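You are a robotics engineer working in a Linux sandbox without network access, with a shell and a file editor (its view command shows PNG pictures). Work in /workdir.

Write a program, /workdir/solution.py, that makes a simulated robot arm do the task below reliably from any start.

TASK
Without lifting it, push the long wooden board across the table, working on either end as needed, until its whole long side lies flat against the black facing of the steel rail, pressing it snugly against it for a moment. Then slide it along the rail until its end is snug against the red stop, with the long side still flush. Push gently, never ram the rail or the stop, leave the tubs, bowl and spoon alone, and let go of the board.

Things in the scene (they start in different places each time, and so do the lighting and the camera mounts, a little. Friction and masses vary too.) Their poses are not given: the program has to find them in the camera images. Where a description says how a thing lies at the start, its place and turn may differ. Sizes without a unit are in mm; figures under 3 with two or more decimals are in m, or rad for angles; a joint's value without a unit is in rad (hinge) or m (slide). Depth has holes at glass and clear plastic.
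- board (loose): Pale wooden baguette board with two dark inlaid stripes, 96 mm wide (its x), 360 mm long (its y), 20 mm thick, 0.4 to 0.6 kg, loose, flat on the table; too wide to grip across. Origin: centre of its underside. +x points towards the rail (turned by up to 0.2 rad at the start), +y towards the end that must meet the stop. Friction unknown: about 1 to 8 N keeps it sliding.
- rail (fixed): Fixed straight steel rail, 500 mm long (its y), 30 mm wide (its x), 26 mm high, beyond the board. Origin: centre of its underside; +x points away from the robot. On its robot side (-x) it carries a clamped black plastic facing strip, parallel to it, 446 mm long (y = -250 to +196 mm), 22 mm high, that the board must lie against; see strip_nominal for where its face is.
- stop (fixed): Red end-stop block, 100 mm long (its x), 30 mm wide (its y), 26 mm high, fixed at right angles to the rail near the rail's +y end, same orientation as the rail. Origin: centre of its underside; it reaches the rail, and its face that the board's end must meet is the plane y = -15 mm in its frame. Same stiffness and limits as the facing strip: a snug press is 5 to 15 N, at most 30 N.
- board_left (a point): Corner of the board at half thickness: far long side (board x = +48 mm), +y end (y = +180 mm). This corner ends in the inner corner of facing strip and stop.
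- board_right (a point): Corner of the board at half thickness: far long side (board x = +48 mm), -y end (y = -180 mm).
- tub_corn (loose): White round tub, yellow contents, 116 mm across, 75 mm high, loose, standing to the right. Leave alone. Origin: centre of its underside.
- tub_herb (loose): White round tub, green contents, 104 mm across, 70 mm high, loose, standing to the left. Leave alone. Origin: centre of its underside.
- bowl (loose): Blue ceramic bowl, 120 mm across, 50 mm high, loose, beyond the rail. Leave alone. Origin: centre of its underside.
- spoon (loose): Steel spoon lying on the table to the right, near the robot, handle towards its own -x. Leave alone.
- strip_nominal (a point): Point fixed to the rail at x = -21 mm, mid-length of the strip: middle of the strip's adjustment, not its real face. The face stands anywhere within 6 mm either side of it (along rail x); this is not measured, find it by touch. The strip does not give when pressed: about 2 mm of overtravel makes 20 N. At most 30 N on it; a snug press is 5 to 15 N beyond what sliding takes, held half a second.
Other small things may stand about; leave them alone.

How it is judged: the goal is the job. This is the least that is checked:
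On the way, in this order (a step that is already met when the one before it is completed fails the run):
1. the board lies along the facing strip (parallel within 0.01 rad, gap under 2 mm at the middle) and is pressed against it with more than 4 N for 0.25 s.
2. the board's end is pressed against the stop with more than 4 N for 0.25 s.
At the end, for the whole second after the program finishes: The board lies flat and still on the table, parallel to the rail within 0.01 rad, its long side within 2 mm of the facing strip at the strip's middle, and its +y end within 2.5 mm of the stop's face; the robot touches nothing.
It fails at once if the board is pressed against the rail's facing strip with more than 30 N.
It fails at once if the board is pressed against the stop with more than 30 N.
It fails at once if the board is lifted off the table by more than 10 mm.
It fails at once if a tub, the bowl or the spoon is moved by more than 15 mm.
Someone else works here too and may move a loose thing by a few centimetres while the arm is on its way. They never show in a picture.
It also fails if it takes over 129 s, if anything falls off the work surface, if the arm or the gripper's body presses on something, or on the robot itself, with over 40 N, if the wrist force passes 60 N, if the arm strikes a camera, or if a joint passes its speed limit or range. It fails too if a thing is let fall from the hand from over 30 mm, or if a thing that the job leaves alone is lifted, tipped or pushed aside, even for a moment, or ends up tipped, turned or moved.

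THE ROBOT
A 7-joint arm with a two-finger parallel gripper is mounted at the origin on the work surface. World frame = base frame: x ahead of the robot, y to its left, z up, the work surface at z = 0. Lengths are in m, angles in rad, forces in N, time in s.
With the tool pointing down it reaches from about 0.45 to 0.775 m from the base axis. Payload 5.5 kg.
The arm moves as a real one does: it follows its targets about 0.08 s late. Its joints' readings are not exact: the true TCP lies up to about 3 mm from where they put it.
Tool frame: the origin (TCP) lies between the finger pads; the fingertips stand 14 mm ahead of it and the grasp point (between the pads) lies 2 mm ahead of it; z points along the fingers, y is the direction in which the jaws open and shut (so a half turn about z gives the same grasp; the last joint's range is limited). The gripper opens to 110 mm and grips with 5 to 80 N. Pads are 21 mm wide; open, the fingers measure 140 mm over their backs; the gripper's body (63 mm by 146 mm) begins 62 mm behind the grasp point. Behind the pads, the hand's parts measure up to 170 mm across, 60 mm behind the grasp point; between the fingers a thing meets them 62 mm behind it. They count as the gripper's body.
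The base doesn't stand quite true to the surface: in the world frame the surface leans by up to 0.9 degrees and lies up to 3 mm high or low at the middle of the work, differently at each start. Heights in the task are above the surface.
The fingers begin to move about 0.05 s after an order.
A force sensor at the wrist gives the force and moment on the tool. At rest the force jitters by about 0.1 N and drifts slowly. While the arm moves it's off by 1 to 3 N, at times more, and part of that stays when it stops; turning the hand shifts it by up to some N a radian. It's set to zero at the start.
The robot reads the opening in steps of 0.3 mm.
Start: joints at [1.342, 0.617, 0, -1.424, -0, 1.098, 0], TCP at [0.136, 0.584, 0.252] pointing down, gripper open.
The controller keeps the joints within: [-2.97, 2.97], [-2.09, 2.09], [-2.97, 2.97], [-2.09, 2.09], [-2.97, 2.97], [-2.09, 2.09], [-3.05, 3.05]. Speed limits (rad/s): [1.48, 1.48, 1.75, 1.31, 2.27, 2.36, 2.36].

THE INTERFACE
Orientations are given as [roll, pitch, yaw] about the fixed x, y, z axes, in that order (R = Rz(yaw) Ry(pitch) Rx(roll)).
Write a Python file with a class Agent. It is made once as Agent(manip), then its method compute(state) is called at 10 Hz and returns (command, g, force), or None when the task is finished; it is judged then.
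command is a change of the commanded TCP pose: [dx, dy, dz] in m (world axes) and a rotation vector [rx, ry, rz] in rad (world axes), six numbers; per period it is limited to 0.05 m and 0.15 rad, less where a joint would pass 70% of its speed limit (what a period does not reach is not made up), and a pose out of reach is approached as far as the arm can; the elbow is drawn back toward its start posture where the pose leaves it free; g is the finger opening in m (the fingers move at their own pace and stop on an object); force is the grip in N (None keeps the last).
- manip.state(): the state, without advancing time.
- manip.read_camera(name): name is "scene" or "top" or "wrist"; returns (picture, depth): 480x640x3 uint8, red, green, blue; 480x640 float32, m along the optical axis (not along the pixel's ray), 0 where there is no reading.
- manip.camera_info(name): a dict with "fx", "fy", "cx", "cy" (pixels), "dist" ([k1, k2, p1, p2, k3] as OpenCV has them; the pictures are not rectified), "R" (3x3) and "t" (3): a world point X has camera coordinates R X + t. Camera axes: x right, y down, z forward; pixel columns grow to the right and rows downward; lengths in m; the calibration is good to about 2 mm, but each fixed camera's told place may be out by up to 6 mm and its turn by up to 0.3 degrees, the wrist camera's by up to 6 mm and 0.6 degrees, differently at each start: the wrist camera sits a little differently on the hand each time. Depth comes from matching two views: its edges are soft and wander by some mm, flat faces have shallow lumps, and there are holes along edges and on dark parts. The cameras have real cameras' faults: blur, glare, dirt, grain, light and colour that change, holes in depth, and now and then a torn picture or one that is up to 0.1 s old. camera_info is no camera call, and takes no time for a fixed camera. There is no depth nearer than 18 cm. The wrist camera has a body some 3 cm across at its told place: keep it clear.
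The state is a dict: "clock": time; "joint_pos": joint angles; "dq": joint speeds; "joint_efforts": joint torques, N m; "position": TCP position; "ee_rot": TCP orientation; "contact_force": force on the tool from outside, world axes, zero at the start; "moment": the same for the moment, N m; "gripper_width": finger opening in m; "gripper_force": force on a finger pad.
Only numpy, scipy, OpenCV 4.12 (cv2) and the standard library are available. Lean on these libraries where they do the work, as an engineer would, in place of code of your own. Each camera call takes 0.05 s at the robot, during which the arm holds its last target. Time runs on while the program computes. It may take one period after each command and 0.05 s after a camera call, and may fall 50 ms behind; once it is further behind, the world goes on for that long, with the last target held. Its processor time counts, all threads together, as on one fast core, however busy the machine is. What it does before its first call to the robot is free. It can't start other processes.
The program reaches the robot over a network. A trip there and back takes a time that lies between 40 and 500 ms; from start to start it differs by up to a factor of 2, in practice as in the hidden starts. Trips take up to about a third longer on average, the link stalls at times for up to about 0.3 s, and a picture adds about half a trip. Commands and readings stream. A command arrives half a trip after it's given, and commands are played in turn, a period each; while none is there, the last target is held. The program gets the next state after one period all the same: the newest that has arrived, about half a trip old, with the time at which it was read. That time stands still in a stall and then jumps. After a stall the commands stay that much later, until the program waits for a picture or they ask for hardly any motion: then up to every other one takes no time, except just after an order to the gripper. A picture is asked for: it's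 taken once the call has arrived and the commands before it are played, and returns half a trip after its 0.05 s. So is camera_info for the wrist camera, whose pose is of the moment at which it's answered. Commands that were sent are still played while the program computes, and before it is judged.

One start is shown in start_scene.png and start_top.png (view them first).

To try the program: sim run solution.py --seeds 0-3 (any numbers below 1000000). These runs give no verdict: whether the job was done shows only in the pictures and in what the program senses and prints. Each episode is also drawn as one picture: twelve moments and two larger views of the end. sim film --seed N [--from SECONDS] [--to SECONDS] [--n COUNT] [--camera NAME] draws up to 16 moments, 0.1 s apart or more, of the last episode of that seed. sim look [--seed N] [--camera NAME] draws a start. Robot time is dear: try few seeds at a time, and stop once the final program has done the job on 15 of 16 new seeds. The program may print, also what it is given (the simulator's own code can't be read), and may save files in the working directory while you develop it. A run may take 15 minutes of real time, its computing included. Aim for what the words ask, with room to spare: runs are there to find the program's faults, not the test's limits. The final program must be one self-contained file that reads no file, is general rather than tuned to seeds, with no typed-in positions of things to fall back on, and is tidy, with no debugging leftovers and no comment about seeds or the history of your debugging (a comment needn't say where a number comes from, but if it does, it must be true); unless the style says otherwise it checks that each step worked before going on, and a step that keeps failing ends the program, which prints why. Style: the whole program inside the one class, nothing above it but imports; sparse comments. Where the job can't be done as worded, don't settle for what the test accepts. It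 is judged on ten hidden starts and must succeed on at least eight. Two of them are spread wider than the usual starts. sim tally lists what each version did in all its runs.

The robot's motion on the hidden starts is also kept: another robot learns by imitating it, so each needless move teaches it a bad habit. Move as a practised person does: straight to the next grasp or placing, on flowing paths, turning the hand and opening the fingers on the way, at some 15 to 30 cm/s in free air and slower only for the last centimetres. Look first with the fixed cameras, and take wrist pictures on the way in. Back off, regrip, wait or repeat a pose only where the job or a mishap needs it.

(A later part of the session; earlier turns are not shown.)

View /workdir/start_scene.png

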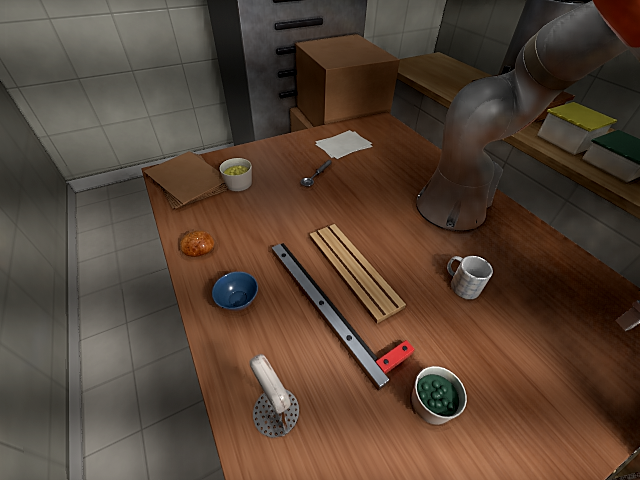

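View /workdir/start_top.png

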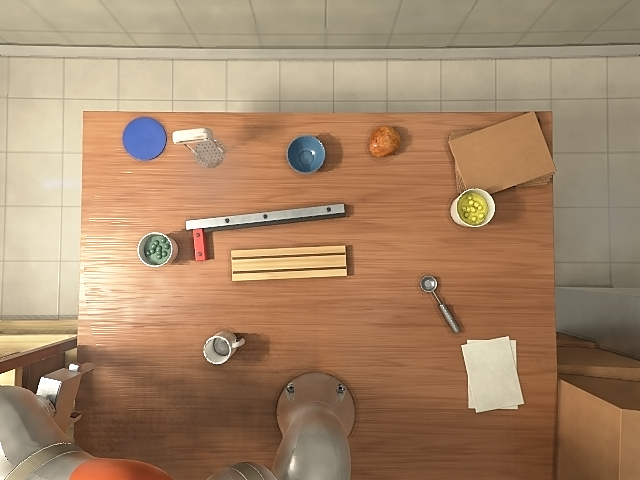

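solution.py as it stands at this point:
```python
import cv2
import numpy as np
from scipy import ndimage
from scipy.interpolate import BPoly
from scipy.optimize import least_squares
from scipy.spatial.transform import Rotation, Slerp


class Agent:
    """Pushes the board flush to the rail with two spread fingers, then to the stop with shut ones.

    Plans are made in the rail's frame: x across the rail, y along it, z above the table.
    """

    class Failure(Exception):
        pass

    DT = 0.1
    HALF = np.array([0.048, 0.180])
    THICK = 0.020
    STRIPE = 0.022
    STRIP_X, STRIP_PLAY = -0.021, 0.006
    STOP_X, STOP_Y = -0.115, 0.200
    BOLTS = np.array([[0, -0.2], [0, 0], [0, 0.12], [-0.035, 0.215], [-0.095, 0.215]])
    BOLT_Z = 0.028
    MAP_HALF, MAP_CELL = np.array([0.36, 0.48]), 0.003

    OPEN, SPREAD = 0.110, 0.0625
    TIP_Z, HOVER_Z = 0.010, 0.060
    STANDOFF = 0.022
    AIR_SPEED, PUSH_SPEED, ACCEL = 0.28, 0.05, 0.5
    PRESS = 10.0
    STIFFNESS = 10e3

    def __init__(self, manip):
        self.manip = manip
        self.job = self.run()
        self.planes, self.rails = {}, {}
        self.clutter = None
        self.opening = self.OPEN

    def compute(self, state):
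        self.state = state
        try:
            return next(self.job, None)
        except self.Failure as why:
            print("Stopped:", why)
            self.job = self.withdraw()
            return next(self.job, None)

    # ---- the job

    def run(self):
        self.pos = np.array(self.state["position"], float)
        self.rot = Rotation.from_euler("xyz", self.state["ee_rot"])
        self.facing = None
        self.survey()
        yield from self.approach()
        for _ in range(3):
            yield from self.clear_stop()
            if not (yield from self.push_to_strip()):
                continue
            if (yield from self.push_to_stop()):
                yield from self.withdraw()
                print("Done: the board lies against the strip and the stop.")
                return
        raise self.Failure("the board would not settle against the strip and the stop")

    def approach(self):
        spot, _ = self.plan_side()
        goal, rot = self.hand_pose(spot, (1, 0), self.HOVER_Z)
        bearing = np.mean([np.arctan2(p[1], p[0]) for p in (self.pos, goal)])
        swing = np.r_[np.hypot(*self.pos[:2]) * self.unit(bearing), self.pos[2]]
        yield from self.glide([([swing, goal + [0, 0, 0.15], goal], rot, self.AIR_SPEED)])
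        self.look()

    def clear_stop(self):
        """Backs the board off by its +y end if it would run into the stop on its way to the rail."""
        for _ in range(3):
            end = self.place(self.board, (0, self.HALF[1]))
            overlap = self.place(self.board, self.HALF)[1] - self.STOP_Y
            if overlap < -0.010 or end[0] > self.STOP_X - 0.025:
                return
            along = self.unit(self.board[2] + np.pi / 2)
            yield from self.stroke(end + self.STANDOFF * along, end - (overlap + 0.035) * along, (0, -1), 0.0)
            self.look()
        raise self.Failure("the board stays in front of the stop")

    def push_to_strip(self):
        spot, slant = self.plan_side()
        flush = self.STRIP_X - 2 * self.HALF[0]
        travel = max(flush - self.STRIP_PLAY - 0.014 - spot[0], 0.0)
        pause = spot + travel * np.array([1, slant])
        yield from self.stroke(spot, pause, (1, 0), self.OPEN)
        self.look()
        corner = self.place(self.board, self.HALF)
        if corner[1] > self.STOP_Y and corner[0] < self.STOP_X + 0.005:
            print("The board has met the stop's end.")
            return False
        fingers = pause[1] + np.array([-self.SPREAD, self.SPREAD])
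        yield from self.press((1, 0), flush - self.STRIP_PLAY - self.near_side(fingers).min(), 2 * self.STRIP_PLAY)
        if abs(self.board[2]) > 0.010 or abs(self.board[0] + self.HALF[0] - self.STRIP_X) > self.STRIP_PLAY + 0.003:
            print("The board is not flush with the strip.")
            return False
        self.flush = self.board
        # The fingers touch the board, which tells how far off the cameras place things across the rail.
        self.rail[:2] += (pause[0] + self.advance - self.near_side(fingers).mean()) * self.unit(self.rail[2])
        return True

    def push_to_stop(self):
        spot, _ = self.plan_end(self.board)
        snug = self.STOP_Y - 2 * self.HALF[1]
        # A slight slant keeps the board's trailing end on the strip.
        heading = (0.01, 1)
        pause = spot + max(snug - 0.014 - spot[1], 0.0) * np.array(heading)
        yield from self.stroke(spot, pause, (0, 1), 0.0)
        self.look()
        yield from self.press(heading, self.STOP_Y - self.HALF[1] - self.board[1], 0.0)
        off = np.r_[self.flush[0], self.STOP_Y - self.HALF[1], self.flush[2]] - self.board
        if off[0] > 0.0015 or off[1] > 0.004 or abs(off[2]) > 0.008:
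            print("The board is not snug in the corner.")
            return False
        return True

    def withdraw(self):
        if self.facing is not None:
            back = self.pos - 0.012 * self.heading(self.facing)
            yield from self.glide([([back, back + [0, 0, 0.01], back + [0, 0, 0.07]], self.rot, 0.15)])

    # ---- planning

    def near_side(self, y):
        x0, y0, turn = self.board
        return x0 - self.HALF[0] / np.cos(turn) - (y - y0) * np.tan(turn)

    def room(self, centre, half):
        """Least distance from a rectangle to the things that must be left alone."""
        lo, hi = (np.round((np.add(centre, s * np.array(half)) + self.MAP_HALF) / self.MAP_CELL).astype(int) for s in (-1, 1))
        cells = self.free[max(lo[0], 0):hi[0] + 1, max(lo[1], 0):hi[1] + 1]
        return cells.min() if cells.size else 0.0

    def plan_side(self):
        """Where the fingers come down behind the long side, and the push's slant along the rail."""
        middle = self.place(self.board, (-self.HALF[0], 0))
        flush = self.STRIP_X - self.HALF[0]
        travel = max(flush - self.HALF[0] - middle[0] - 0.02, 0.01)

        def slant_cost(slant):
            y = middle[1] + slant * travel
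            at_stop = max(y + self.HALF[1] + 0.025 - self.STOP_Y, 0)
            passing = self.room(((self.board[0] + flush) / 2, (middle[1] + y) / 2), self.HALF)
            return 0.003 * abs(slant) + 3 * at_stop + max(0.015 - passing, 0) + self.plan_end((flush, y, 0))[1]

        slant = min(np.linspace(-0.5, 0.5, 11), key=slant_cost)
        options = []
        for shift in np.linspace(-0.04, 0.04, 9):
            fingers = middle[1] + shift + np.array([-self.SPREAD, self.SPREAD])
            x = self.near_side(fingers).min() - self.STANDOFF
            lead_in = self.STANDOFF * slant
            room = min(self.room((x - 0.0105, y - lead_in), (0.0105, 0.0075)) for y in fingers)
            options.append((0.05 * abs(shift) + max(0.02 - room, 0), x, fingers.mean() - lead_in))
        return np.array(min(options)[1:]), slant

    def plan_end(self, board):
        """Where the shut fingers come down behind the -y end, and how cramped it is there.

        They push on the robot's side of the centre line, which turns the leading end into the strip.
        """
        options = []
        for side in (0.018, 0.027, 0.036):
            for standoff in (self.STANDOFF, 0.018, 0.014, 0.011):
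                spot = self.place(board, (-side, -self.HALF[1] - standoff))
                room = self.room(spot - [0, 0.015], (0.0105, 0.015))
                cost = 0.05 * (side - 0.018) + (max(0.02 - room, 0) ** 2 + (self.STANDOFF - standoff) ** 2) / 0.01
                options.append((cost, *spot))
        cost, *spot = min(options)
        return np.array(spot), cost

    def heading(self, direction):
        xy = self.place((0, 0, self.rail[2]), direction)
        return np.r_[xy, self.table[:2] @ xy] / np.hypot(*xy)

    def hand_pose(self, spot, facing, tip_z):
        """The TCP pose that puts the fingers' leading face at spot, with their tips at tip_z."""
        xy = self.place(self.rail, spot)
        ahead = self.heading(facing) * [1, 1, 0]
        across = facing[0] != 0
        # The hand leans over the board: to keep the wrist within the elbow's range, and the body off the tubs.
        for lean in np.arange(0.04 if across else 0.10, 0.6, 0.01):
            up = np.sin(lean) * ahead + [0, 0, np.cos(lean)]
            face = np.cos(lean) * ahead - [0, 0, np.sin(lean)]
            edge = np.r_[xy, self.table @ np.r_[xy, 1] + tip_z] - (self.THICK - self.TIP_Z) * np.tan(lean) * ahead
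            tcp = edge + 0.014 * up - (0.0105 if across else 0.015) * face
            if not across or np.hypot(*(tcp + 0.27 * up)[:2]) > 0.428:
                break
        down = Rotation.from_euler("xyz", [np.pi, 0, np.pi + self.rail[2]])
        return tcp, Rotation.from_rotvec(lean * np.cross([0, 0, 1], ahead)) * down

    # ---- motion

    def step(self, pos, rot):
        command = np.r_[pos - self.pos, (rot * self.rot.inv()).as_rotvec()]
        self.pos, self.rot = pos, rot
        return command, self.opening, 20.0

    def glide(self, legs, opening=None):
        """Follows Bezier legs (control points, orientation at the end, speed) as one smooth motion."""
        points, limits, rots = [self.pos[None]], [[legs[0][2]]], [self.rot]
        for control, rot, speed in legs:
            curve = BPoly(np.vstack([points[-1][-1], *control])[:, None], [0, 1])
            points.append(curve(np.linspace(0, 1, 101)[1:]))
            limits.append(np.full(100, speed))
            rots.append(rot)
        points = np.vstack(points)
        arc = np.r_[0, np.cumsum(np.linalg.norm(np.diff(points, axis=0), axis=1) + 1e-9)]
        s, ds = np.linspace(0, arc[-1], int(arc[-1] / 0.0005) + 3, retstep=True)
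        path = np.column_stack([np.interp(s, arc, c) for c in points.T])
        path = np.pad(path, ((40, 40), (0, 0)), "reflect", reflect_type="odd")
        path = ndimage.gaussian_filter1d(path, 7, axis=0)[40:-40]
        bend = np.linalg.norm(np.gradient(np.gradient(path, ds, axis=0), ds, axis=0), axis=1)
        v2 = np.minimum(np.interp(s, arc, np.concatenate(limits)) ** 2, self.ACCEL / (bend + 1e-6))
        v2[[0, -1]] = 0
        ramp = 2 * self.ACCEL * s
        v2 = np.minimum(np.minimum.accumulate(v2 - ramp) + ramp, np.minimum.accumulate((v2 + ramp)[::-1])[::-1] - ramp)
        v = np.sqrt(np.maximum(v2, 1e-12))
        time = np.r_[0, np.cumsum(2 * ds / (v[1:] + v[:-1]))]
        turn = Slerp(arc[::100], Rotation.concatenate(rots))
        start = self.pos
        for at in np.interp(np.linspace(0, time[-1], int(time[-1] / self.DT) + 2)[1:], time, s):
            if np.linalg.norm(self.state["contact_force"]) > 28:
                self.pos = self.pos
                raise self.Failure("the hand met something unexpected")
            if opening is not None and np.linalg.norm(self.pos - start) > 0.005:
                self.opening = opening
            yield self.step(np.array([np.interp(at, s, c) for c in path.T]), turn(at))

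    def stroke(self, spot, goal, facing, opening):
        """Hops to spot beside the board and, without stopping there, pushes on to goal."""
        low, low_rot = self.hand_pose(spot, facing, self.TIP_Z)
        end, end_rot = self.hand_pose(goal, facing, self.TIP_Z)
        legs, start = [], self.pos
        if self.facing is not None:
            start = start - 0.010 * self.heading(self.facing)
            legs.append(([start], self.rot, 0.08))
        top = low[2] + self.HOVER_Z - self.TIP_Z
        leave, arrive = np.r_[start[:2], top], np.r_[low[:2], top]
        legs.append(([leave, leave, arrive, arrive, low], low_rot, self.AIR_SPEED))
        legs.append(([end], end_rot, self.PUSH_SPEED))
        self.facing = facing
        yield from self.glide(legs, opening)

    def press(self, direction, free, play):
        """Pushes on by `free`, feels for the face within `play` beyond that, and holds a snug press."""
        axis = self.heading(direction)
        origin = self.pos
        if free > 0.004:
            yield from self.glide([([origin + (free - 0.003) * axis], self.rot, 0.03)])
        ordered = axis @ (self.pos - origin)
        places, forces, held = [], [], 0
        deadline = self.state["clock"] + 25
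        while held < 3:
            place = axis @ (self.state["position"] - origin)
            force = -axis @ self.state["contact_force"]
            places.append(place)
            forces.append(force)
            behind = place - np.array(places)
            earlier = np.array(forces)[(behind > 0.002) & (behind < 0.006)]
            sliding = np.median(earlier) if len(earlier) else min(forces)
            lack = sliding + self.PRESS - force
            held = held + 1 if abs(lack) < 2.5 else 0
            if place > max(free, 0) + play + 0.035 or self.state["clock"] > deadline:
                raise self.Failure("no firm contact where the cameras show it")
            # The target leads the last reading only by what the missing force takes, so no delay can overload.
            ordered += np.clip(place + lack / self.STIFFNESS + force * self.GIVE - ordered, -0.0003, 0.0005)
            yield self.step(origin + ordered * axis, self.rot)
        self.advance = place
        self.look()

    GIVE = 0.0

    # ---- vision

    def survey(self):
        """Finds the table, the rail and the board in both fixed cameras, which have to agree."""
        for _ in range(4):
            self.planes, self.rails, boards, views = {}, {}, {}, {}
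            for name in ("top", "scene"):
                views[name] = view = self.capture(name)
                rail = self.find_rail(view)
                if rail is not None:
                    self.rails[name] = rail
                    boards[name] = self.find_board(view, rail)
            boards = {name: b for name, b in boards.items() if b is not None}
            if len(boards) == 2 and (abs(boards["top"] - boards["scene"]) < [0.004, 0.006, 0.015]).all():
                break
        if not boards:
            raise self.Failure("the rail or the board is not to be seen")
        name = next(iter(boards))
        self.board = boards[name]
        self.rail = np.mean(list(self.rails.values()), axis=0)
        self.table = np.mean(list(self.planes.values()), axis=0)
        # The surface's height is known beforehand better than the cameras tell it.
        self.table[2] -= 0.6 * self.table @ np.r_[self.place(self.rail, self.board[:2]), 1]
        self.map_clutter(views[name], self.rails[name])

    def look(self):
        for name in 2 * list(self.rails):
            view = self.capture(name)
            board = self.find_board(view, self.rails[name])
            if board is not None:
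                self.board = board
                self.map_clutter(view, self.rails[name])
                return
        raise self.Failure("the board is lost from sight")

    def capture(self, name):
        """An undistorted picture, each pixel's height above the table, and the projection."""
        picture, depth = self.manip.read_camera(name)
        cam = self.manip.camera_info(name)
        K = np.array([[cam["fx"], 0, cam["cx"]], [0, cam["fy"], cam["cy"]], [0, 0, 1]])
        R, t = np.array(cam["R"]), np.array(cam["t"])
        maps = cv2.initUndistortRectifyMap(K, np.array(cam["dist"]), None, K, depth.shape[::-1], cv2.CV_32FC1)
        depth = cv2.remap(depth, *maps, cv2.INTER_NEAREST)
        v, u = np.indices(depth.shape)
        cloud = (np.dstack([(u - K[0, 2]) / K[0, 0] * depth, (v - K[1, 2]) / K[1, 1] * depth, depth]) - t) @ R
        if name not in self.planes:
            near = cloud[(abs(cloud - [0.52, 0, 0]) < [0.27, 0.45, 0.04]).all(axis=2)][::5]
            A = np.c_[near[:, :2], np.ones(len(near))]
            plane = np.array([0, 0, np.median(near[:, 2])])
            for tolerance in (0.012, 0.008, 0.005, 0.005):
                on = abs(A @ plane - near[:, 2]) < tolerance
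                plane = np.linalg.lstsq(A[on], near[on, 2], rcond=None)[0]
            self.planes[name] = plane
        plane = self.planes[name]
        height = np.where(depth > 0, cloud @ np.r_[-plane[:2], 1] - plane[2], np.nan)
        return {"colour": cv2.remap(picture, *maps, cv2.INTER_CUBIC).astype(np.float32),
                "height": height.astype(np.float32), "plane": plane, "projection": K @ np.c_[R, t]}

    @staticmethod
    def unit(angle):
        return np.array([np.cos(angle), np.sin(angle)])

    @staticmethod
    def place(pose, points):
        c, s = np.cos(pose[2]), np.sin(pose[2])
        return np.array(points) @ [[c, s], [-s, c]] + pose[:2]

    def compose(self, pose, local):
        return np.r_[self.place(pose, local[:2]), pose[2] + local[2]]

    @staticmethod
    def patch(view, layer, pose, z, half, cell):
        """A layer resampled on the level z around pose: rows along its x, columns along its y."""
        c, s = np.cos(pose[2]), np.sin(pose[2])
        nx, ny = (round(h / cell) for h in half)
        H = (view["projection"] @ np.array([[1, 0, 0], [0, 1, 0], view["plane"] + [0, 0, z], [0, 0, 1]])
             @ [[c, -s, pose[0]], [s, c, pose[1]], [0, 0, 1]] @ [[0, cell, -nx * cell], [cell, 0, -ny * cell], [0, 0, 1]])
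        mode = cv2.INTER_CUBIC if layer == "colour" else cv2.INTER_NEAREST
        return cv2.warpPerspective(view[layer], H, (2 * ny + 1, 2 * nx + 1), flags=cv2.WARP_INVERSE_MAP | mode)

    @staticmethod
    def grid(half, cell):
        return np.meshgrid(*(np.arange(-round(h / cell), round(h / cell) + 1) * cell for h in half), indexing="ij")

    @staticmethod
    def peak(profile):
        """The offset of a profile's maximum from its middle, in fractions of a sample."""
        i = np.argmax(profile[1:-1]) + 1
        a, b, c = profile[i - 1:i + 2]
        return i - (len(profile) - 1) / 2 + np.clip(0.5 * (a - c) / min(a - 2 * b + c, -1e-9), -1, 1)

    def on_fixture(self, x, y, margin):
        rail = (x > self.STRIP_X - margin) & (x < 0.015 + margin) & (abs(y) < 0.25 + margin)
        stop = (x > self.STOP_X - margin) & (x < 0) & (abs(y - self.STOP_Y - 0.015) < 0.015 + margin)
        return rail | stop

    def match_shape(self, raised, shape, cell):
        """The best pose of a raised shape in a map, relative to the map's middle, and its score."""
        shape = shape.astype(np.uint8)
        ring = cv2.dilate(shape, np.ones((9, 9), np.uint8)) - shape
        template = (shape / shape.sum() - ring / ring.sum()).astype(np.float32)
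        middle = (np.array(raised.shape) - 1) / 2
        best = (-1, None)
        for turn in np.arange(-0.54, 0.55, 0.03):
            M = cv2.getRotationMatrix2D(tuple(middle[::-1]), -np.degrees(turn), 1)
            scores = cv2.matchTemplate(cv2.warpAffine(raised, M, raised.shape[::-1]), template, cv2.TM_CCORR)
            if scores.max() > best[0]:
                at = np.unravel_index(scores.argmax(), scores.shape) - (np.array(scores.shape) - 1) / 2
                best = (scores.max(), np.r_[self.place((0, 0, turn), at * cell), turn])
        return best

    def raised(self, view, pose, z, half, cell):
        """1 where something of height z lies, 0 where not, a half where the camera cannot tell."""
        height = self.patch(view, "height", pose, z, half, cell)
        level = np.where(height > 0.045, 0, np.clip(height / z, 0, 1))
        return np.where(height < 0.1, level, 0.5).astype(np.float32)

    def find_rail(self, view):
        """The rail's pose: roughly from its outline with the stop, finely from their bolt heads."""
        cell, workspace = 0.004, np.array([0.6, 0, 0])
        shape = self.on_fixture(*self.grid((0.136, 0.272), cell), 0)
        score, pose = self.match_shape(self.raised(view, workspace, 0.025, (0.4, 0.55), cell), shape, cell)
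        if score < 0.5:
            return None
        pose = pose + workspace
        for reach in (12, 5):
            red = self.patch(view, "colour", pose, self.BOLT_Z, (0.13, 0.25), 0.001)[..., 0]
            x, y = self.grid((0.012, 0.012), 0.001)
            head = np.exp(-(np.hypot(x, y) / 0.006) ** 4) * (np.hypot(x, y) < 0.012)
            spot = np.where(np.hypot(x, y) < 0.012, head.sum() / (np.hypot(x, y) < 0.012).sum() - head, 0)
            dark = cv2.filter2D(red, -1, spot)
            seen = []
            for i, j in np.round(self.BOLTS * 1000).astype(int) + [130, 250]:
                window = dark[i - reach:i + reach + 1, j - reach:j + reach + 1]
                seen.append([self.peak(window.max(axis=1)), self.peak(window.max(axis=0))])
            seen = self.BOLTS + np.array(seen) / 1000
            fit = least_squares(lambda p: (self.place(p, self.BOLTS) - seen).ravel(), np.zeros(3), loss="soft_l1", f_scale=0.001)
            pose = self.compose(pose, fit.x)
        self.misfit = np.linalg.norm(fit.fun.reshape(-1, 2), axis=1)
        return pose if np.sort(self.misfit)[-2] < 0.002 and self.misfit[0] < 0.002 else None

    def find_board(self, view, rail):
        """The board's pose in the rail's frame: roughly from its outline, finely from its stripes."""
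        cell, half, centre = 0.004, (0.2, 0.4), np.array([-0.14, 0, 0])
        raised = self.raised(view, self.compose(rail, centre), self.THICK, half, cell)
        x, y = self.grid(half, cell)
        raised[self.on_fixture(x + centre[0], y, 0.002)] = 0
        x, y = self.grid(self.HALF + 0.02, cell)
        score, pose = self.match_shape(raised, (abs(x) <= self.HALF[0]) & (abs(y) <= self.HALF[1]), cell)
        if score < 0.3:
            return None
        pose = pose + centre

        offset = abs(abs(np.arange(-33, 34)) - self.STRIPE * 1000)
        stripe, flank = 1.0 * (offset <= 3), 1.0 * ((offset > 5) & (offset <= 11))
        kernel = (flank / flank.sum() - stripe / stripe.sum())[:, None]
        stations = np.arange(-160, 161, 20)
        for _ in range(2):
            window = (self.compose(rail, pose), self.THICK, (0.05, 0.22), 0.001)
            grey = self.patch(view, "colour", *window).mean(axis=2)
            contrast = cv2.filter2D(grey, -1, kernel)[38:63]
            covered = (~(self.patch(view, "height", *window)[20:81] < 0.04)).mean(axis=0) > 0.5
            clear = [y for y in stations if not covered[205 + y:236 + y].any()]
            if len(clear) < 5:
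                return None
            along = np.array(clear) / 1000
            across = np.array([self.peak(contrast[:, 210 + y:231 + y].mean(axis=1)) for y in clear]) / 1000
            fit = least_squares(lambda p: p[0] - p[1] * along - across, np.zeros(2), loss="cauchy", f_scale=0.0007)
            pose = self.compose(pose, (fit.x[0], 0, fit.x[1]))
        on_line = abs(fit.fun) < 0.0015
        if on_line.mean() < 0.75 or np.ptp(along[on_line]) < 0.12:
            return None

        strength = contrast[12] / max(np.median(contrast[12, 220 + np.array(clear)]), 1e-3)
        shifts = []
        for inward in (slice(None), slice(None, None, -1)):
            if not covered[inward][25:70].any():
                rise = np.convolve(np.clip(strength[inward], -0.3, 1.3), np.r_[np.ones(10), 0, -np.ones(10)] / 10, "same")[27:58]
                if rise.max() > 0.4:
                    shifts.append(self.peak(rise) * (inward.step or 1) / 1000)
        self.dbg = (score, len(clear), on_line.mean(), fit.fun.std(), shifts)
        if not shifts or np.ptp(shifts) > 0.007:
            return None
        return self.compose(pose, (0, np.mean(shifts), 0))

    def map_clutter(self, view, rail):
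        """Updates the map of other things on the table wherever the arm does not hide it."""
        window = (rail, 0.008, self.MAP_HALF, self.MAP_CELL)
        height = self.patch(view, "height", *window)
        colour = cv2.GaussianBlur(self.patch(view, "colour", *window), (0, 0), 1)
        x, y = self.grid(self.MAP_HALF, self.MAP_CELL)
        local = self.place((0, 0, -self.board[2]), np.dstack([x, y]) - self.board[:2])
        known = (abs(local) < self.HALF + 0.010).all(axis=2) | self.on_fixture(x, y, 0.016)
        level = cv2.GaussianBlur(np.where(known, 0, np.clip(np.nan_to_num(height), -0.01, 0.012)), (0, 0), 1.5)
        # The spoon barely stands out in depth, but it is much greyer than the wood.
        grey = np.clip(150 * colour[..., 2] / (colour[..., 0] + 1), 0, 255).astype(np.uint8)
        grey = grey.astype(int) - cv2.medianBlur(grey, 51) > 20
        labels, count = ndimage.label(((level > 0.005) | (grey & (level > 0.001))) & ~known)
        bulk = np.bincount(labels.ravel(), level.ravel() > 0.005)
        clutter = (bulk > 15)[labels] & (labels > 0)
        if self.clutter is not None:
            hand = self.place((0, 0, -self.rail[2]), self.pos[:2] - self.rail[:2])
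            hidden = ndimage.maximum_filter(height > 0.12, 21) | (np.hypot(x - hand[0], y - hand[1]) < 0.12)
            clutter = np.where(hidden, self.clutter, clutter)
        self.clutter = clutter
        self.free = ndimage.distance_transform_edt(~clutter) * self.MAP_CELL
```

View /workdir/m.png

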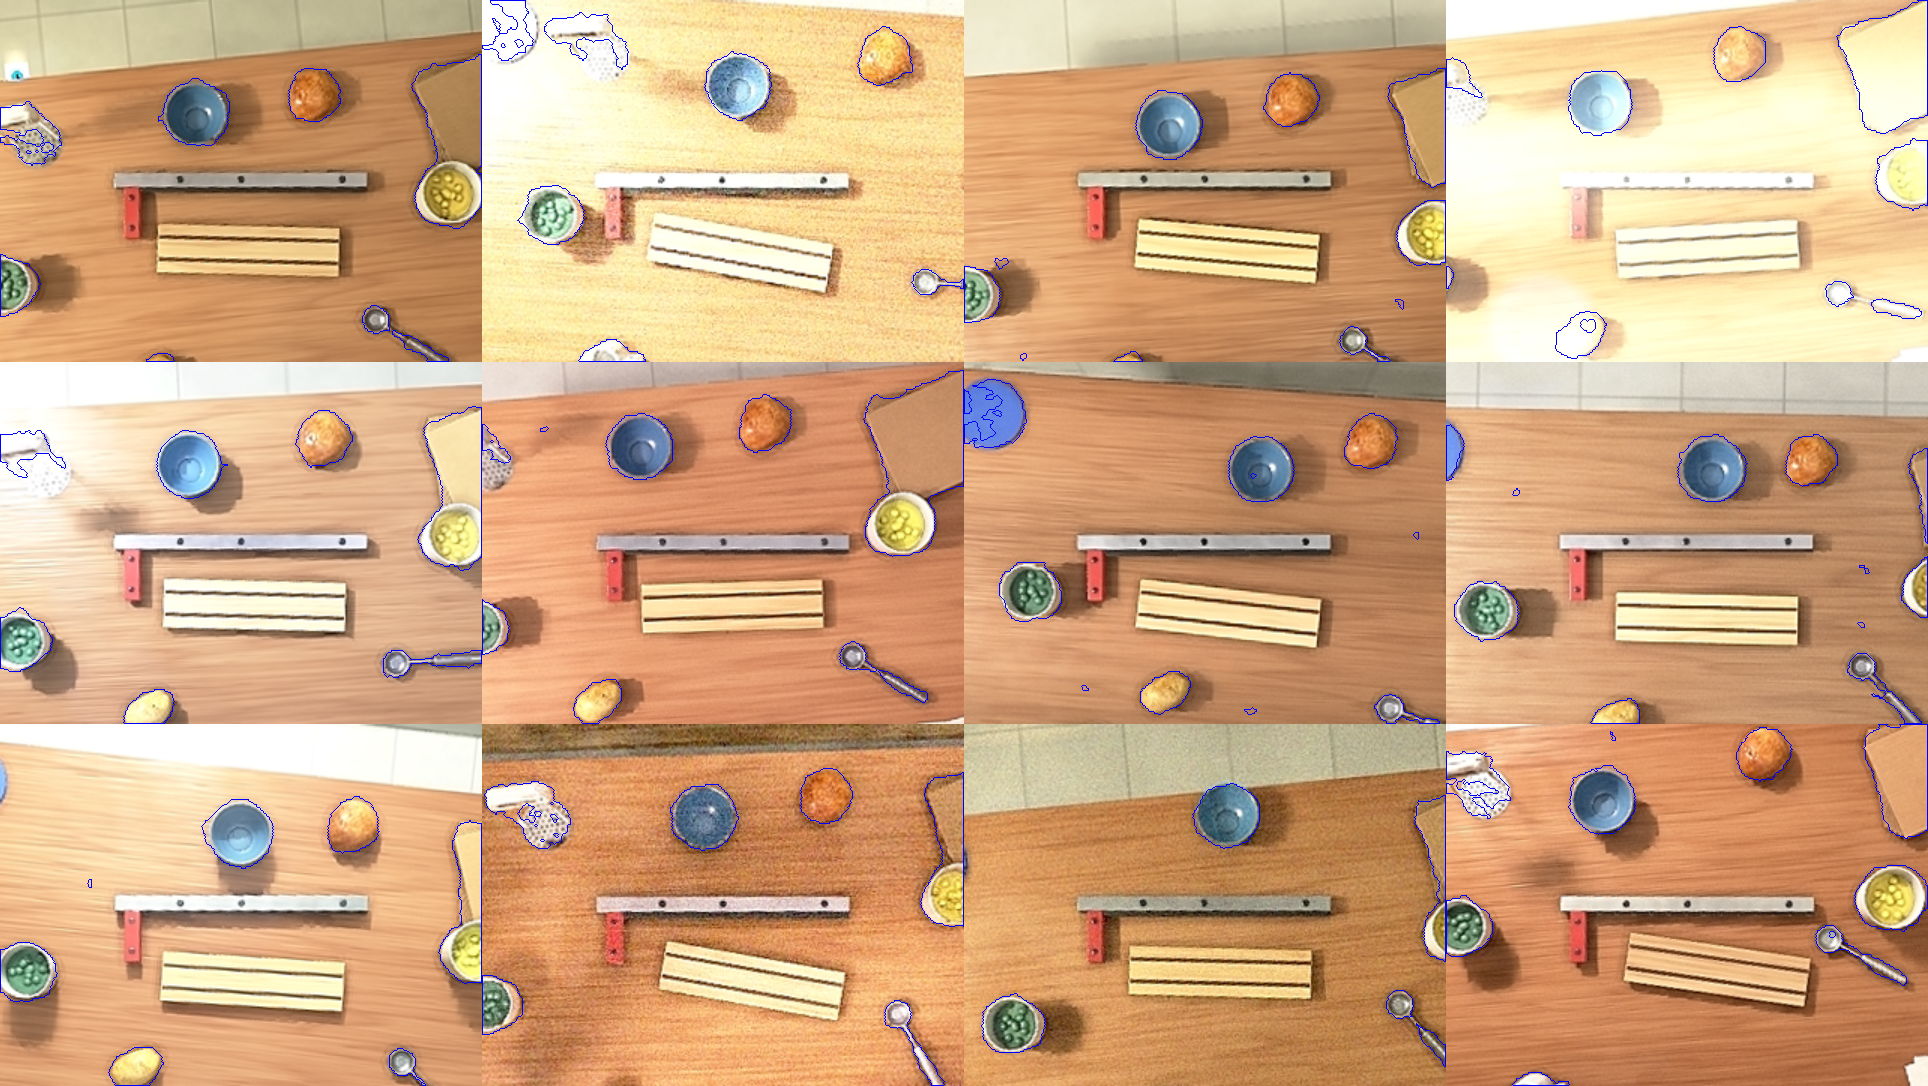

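```bash
cd /workdir; sed -i 's/BOLT_Z = 0.028/BOLT_Z = 0.0265/; s/clutter = (bulk > 15)\[labels\] & (labels > 0)/clutter = ((bulk > 10) \& (np.bincount(labels.ravel()) > 60))[labels] \& (labels > 0)/' solution.py
cat > wrap.txt <<'E'


import pickle
np.set_printoptions(precision=1,suppress=True,linewidth=200)
Base=Agent
class Agent(Base):
    def __init__(s,m):
        super().__init__(m); s.L=[]; s.pics=[]; s.tag=''
        rc=m.read_camera
        class P:
            def read_camera(_,n):
                r=m.read_camera(n); s.pics.append((n,s.state['clock'],r[0],r[1].astype(np.float16),m.camera_info(n))); return r
            def __getattr__(_,k): return getattr(m,k)
        s.manip=P()
    def find_board(s,v,r):
        b=super().find_board(v,r)
        print('t %.1f'%s.state['clock'],s.pics[-1][0],'board',None if b is None else b*1e3)
        return b
    def press(s,d,free,play):
        s.tag='press'; t=s.state['clock']
        yield from super().press(d,free,play)
        s.tag=''
        print('   press free %.1f advance %.1f took %.1f F'%(free*1e3,s.advance*1e3,s.state['clock']-t),s.state['contact_force'])
    def stroke(s,*a):
        print('   stroke',a[0]*1e3,a[1]*1e3,a[2])
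        yield from super().stroke(*a)
    def compute(s,st):
        r=super().compute(st)
        s.L.append((st,s.pos.copy(),s.tag))
        if r is None:
            n='data/r%d.pkl'%(abs(s.pics[0][4]['t'][0])*1e6); print(n,'rail',s.rail*1e3,'table',s.table*1e3,'q4max %.3f'%max(abs(l[0]['joint_pos'][3]) for l in s.L))
            pickle.dump(dict(L=s.L,pics=s.pics,rail=s.rail),open(n,'wb'))
        return r
E
cat solution.py wrap.txt > dbg.py; sim run dbg.py --seeds 1
cat > pl.py <<'E'
import pickle,sys,numpy as np
np.set_printoptions(precision=2,suppress=True,linewidth=200,floatmode='fixed')
D=pickle.load(open(sys.argv[1],'rb')); r=D['rail']; c,s=np.cos(r[2]),np.sin(r[2]); R=np.array([[c,s,0],[-s,c,0],[0,0,1]]); o=np.r_[r[:2],0]
a,b=float(sys.argv[2]),float(sys.argv[3])
for st,p,tag in D['L']:
    if a<=st['clock']<=b: print('%.2f'%st['clock'],R@(p-o)*1e3,R@(st['position']-o)*1e3,R@st['contact_force'],'%.1f'%(st['gripper_width']*1e3),tag)
E
```

```text
seed 1: ran (36.55 s, 0.31 s of it while the program computed)
  peaks (forces smoothed over 0.04 s; joint_speed as a share of its limit): {'wrist_N': 9.73, 'joint_speed': 0.35}
  printed:
    t 0.0 top board [-153.8  -22.2  -61.4]
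    t 0.0 scene board [-153.5  -21.8  -59.7]
    t 4.5 top board [-153.8  -22.3  -61.1]
       stroke [-227.5  -19.3] [-137.   -19.3] (1, 0)
    t 7.5 top board None
    t 7.5 scene board [-88.3 -19.2  -3.9]
    Stopped: no firm contact where the cameras show it
    data/r34211.pkl rail [673.6  -9.  108.5] table [-12.    1.9   4.1] q4max 1.972
seed 1 drawn, picture: /workdir/pics/film_13_1.png
1 run
```

```bash
cd /workdir; python3 pl.py data/r34211.pkl 4 14; python3 pl.py data/r34211.pkl 30 32; python3 -c "
import pickle,cv2,numpy as np
D=pickle.load(open('data/r34211.pkl','rb'))
cv2.imwrite('m.png',np.hstack([p[2][...,::-1] for p in D['pics'][2:5]]))"
```

View /workdir/m.png

```text
4.03 [-236.03  -10.34  110.20] [-225.52   81.79  181.49] [-1.15  0.34 -0.30] 109.9 
4.13 [-237.27  -16.37   94.52] [-227.16   54.99  168.73] [0.30 0.27 0.31] 109.9 
4.23 [-237.78  -18.64   82.70] [-229.40   31.70  154.44] [ 0.38 -0.66 -0.01] 109.9 
4.33 [-237.91  -19.19   75.50] [-232.04   11.44  137.83] [-0.25 -0.61  0.85] 109.9 
4.43 [-237.93  -19.28   73.08] [-234.60   -3.62  120.10] [-0.04 -0.70  0.43] 109.9 
4.53 [-237.90  -19.31   70.74] [-236.46  -12.87  103.31] [ 0.15 -0.27 -0.09] 109.9 
5.10 [-237.85  -19.34   63.74] [-237.94  -19.29   73.08] [-0.25  0.27 -0.21] 109.9 
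5.21 [-237.84  -19.34   52.06] [-237.93  -19.28   73.08] [-0.18 -0.11  0.29] 109.9 
5.31 [-237.83  -19.35   37.87] [-237.91  -19.28   73.05] [-0.35  0.19  0.89] 109.9 
5.41 [-237.70  -19.35   28.00] [-237.87  -19.29   71.61] [-0.75 -0.17  0.58] 109.9 
5.51 [-235.78  -19.35   23.94] [-237.76  -19.36   66.90] [-0.37  0.25  1.13] 109.9 
5.61 [-231.77  -19.35   23.07] [-237.68  -19.38   57.45] [-0.44  0.54  0.67] 109.9 
5.71 [-227.00  -19.35   22.95] [-237.69  -19.39   44.53] [-0.29 -0.10 -1.20] 109.9 
5.80 [-222.16  -19.35   22.90] [-237.78  -19.35   33.65] [-0.06  0.08 -0.72] 109.9 
5.91 [-217.33  -19.35   22.84] [-236.74  -19.33   26.04] [-0.80  0.77 -1.06] 109.9 
6.00 [-212.50  -19.35   22.78] [-234.05  -19.34   23.65] [-1.37 -0.28 -0.14] 109.9 
6.11 [-207.66  -19.35   22.73] [-229.26  -19.34   23.01] [-0.54  0.65 -0.14] 109.9 
6.20 [-202.83  -19.35   22.67] [-224.85  -19.34   22.92] [-0.68  0.72  0.18] 109.9 
6.31 [-198.00  -19.35   22.61] [-219.61  -19.34   22.86] [-0.28  0.12 -0.04] 109.9 
6.41 [-193.16  -19.35   22.56] [-214.87  -19.34   22.79] [-1.45  0.11  0.98] 109.9 
6.51 [-188.33  -19.35   22.50] [-210.06  -19.36   22.73] [-1.33 -0.50  0.72] 109.9 
6.61 [-183.50  -19.35   22.45] [-205.23  -19.36   22.68] [-1.82 -0.08  0.48] 109.9 
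6.71 [-178.66  -19.35   22.39] [-200.39  -19.37   22.62] [-2.59 -0.50  1.53] 109.9 
6.81 [-173.83  -19.35   22.33] [-195.59  -19.33   22.56] [-1.09  0.59  0.24] 109.9 
6.91 [-169.00  -19.35   22.28] [-191.11  -19.33   22.50] [-2.47  0.10  0.82] 109.9 
7.01 [-164.16  -19.35   22.22] [-186.32  -19.33   22.45] [-2.13 -0.13  0.81] 109.9 
7.11 [-159.33  -19.35   22.16] [-181.49  -19.33   22.40] [-2.24  0.81  1.17] 109.9 
7.21 [-154.50  -19.35   22.11] [-176.65  -19.33   22.34] [-2.43 -0.05  0.94] 109.9 
7.31 [-149.67  -19.35   22.05] [-171.82  -19.34   22.28] [-2.38  0.17  1.49] 109.9 
7.41 [-147.33  -19.35   22.02] [-166.98  -19.34   22.23] [-2.34 -0.18  1.38] 109.9 
7.51 [-145.76  -19.35   22.00] [-162.15  -19.34   22.17] [-2.42 -0.14  1.52] 109.9 press
8.57 [-143.28  -19.35   21.98] [-147.46  -19.39   22.01] [-2.10 -0.61  1.14] 109.9 press
8.67 [-140.81  -19.35   21.95] [-147.46  -19.39   22.01] [-2.04 -0.42  1.24] 109.9 press
8.77 [-138.33  -19.35   21.92] [-147.44  -19.39   22.01] [-2.27 -0.87  1.49] 109.9 press
8.87 [-136.76  -19.35   21.90] [-146.50  -19.33   22.00] [-2.10  0.03  1.49] 109.9 press
8.97 [-137.05  -19.35   21.90] [-144.75  -19.34   21.98] [-2.48  0.04  1.29] 109.9 press
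9.07 [-137.35  -19.35   21.91] [-142.31  -19.34   21.95] [-2.13  0.25  1.17] 109.9 press
9.17 [-137.65  -19.35   21.91] [-139.84  -19.34   21.92] [-2.34 -0.15  1.45] 109.9 press
9.27 [-137.15  -19.35   21.90] [-137.79  -19.34   21.89] [-1.87  0.50  1.20] 109.9 press
9.37 [-136.65  -19.35   21.90] [-137.07  -19.34   21.88] [-1.63  0.35  1.35] 109.9 press
9.47 [-136.15  -19.35   21.89] [-137.20  -19.35   21.90] [-0.17  0.46  0.10] 109.9 press
9.57 [-136.28  -19.35   21.89] [-137.49  -19.35   21.91] [-0.21  0.22  0.13] 109.9 press
9.67 [-136.23  -19.35   21.89] [-137.43  -19.34   21.91] [-0.24  0.46  0.03] 109.9 press
9.77 [-136.00  -19.35   21.89] [-137.01  -19.34   21.89] [-2.08  0.29  1.52] 109.9 press
9.87 [-135.57  -19.35   21.89] [-136.57  -19.34   21.88] [-2.24  0.11  1.38] 109.9 press
9.97 [-135.35  -19.35   21.88] [-136.36  -19.35   21.88] [-2.16  0.24  1.18] 109.9 press
10.07 [-135.29  -19.35   21.88] [-136.34  -19.36   21.88] [-1.75  0.36  0.61] 109.9 press
10.17 [-135.28  -19.35   21.88] [-136.28  -19.35   21.88] [-2.43  0.33  1.73] 109.9 press
10.27 [-134.91  -19.35   21.88] [-135.94  -19.35   21.87] [-2.09  0.19  1.15] 109.9 press
10.37 [-134.63  -19.35   21.88] [-135.62  -19.34   21.87] [-2.29  0.15  1.19] 109.9 press
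10.47 [-134.49  -19.35   21.87] [-135.46  -19.35   21.87] [-2.17  0.16  1.21] 109.9 press
10.57 [-134.53  -19.35   21.87] [-135.42  -19.35   21.87] [-2.14  0.23  1.22] 109.9 press
10.67 [-134.37  -19.35   21.87] [-135.25  -19.35   21.87] [-2.22  0.34  1.53] 109.9 press
10.77 [-133.97  -19.35   21.87] [-134.93  -19.35   21.86] [-1.99 -0.06  1.12] 109.9 press
10.87 [-133.76  -19.35   21.86] [-134.71  -19.35   21.86] [-2.16  0.20  1.18] 109.9 press
10.97 [-133.67  -19.35   21.86] [-134.65  -19.35   21.86] [-1.85  0.16  1.21] 109.9 press
11.07 [-133.63  -19.35   21.86] [-134.59  -19.35   21.86] [-1.96  0.14  1.36] 109.9 press
11.17 [-133.31  -19.35   21.86] [-134.32  -19.35   21.86] [-1.72 -0.18  1.35] 109.9 press
11.27 [-133.03  -19.35   21.86] [-134.02  -19.35   21.85] [-2.00  0.03  1.00] 109.9 press
11.37 [-132.85  -19.35   21.85] [-133.86  -19.35   21.85] [-1.87  0.01  1.20] 109.9 press
11.46 [-132.81  -19.35   21.85] [-133.79  -19.35   21.85] [-2.02  0.06  1.30] 109.9 press
11.57 [-132.64  -19.35   21.85] [-133.62  -19.35   21.84] [-2.06 -0.07  0.88] 109.9 press
11.67 [-132.32  -19.35   21.85] [-133.33  -19.35   21.84] [-2.04 -0.28  0.83] 109.9 press
11.77 [-132.07  -19.35   21.85] [-133.09  -19.34   21.84] [-1.91 -0.03  1.13] 109.9 press
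11.87 [-131.97  -19.35   21.84] [-132.97  -19.35   21.84] [-2.07 -0.02  0.94] 109.9 press
11.97 [-131.85  -19.35   21.84] [-132.87  -19.35   21.84] [-1.96 -0.27  1.06] 109.9 press
12.07 [-131.62  -19.35   21.84] [-132.63  -19.35   21.83] [-2.01 -0.51  1.10] 109.9 press
12.17 [-131.35  -19.35   21.84] [-132.35  -19.35   21.83] [-2.13 -0.15  0.99] 109.9 press
12.27 [-131.17  -19.35   21.83] [-132.17  -19.35   21.83] [-2.01 -0.03  0.98] 109.9 press
12.37 [-131.07  -19.35   21.83] [-132.06  -19.35   21.83] [-2.15  0.01  1.02] 109.9 press
12.47 [-130.89  -19.35   21.83] [-131.89  -19.35   21.82] [-2.04  0.01  1.42] 109.9 press
12.57 [-130.64  -19.35   21.83] [-131.64  -19.35   21.82] [-2.05  0.01  1.49] 109.9 press
12.67 [-130.42  -19.35   21.83] [-131.41  -19.35   21.82] [-2.20  0.22  1.51] 109.9 press
12.77 [-130.29  -19.35   21.82] [-131.26  -19.35   21.82] [-2.37  0.09  1.62] 109.9 press
12.87 [-130.14  -19.35   21.82] [-131.13  -19.35   21.81] [-2.24  0.19  1.40] 109.9 press
12.97 [-129.92  -19.35   21.82] [-130.92  -19.35   21.81] [-2.12  0.25  1.37] 109.9 press
13.07 [-129.69  -19.35   21.82] [-130.69  -19.35   21.81] [-2.05 -0.01  1.50] 109.9 press
13.17 [-129.52  -19.35   21.82] [-130.51  -19.35   21.81] [-2.21  0.41  1.53] 109.9 press
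13.27 [-129.37  -19.35   21.81] [-130.37  -19.35   21.81] [-2.04  0.41  1.31] 109.9 press
13.37 [-129.16  -19.35   21.81] [-130.18  -19.35   21.81] [-1.84  0.14  1.62] 109.9 press
13.47 [-128.94  -19.35   21.81] [-129.96  -19.35   21.80] [-1.90  0.10  1.54] 109.9 press
13.57 [-128.75  -19.35   21.81] [-129.75  -19.35   21.80] [-1.98  0.12  1.52] 109.9 press
13.67 [-128.57  -19.35   21.80] [-129.59  -19.35   21.80] [-1.80  0.19  1.49] 109.9 press
13.77 [-128.40  -19.35   21.80] [-129.41  -19.35   21.79] [-1.90  0.32  1.20] 109.9 press
13.87 [-128.17  -19.35   21.80] [-129.20  -19.35   21.79] [-1.69  0.51  1.04] 109.9 press
13.97 [-128.02  -19.35   21.80] [-129.00  -19.35   21.79] [-2.28  0.28  0.88] 109.9 press
30.07 [-124.95  -19.35   21.76] [-125.52  -19.48   21.71] [-6.34 -2.21  3.87] 109.9 press
30.17 [-124.99  -19.35   21.76] [-125.53  -19.47   21.71] [-6.73 -2.18  4.28] 109.9 press
30.27 [-125.04  -19.35   21.76] [-125.51  -19.47   21.70] [-7.34 -2.03  4.87] 109.9 press
30.36 [-125.06  -19.35   21.76] [-125.50  -19.47   21.70] [-7.69 -1.90  4.82] 109.9 press
30.47 [-125.03  -19.35   21.76] [-125.50  -19.47   21.70] [-7.29 -1.96  4.83] 109.9 press
30.57 [-125.01  -19.35   21.76] [-125.51  -19.47   21.71] [-7.08 -2.10  4.42] 109.9 press
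30.67 [-124.95  -19.35   21.76] [-125.52  -19.48   21.71] [-6.39 -2.04  3.90] 109.9 press
30.76 [-124.91  -19.35   21.76] [-125.52  -19.48   21.71] [-5.95 -2.13  3.53] 109.9 press
30.87 [-124.97  -19.35   21.76] [-125.53  -19.48   21.71] [-6.49 -2.14  3.78] 109.9 press
30.96 [-124.98  -19.35   21.76] [-125.53  -19.47   21.71] [-6.58 -1.98  4.12] 109.9 press
31.07 [-125.02  -19.35   21.76] [-125.51  -19.47   21.71] [-7.10 -1.83  4.69] 109.9 press
31.17 [-125.06  -19.35   21.76] [-125.50  -19.47   21.70] [-7.63 -1.92  4.94] 109.9 press
31.27 [-125.03  -19.35   21.76] [-125.50  -19.47   21.70] [-7.34 -1.94  4.79] 109.9 press
31.37 [-125.00  -19.35   21.76] [-125.51  -19.47   21.71] [-6.98 -1.66  4.38] 109.9 press
31.47 [-125.00  -19.35   21.76] [-125.52  -19.47   21.71] [-6.85 -2.02  4.17] 109.9 press
31.57 [-124.95  -19.35   21.76] [-125.52  -19.48   21.71] [-6.37 -2.09  3.78] 109.9 press
31.66 [-124.97  -19.35   21.76] [-125.53  -19.48   21.71] [-6.43 -2.18  3.66] 109.9 press
31.76 [-124.98  -19.35   21.76] [-125.53  -19.47   21.71] [-6.59 -1.83  4.32] 109.9 press
31.87 [-125.02  -19.35   21.76] [-125.52  -19.47   21.71] [-7.03 -1.86  4.50] 109.9 press
31.97 [-125.04  -19.35   21.76] [-125.51  -19.47   21.71] [-7.32 -1.94  4.73] 109.9 press
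```

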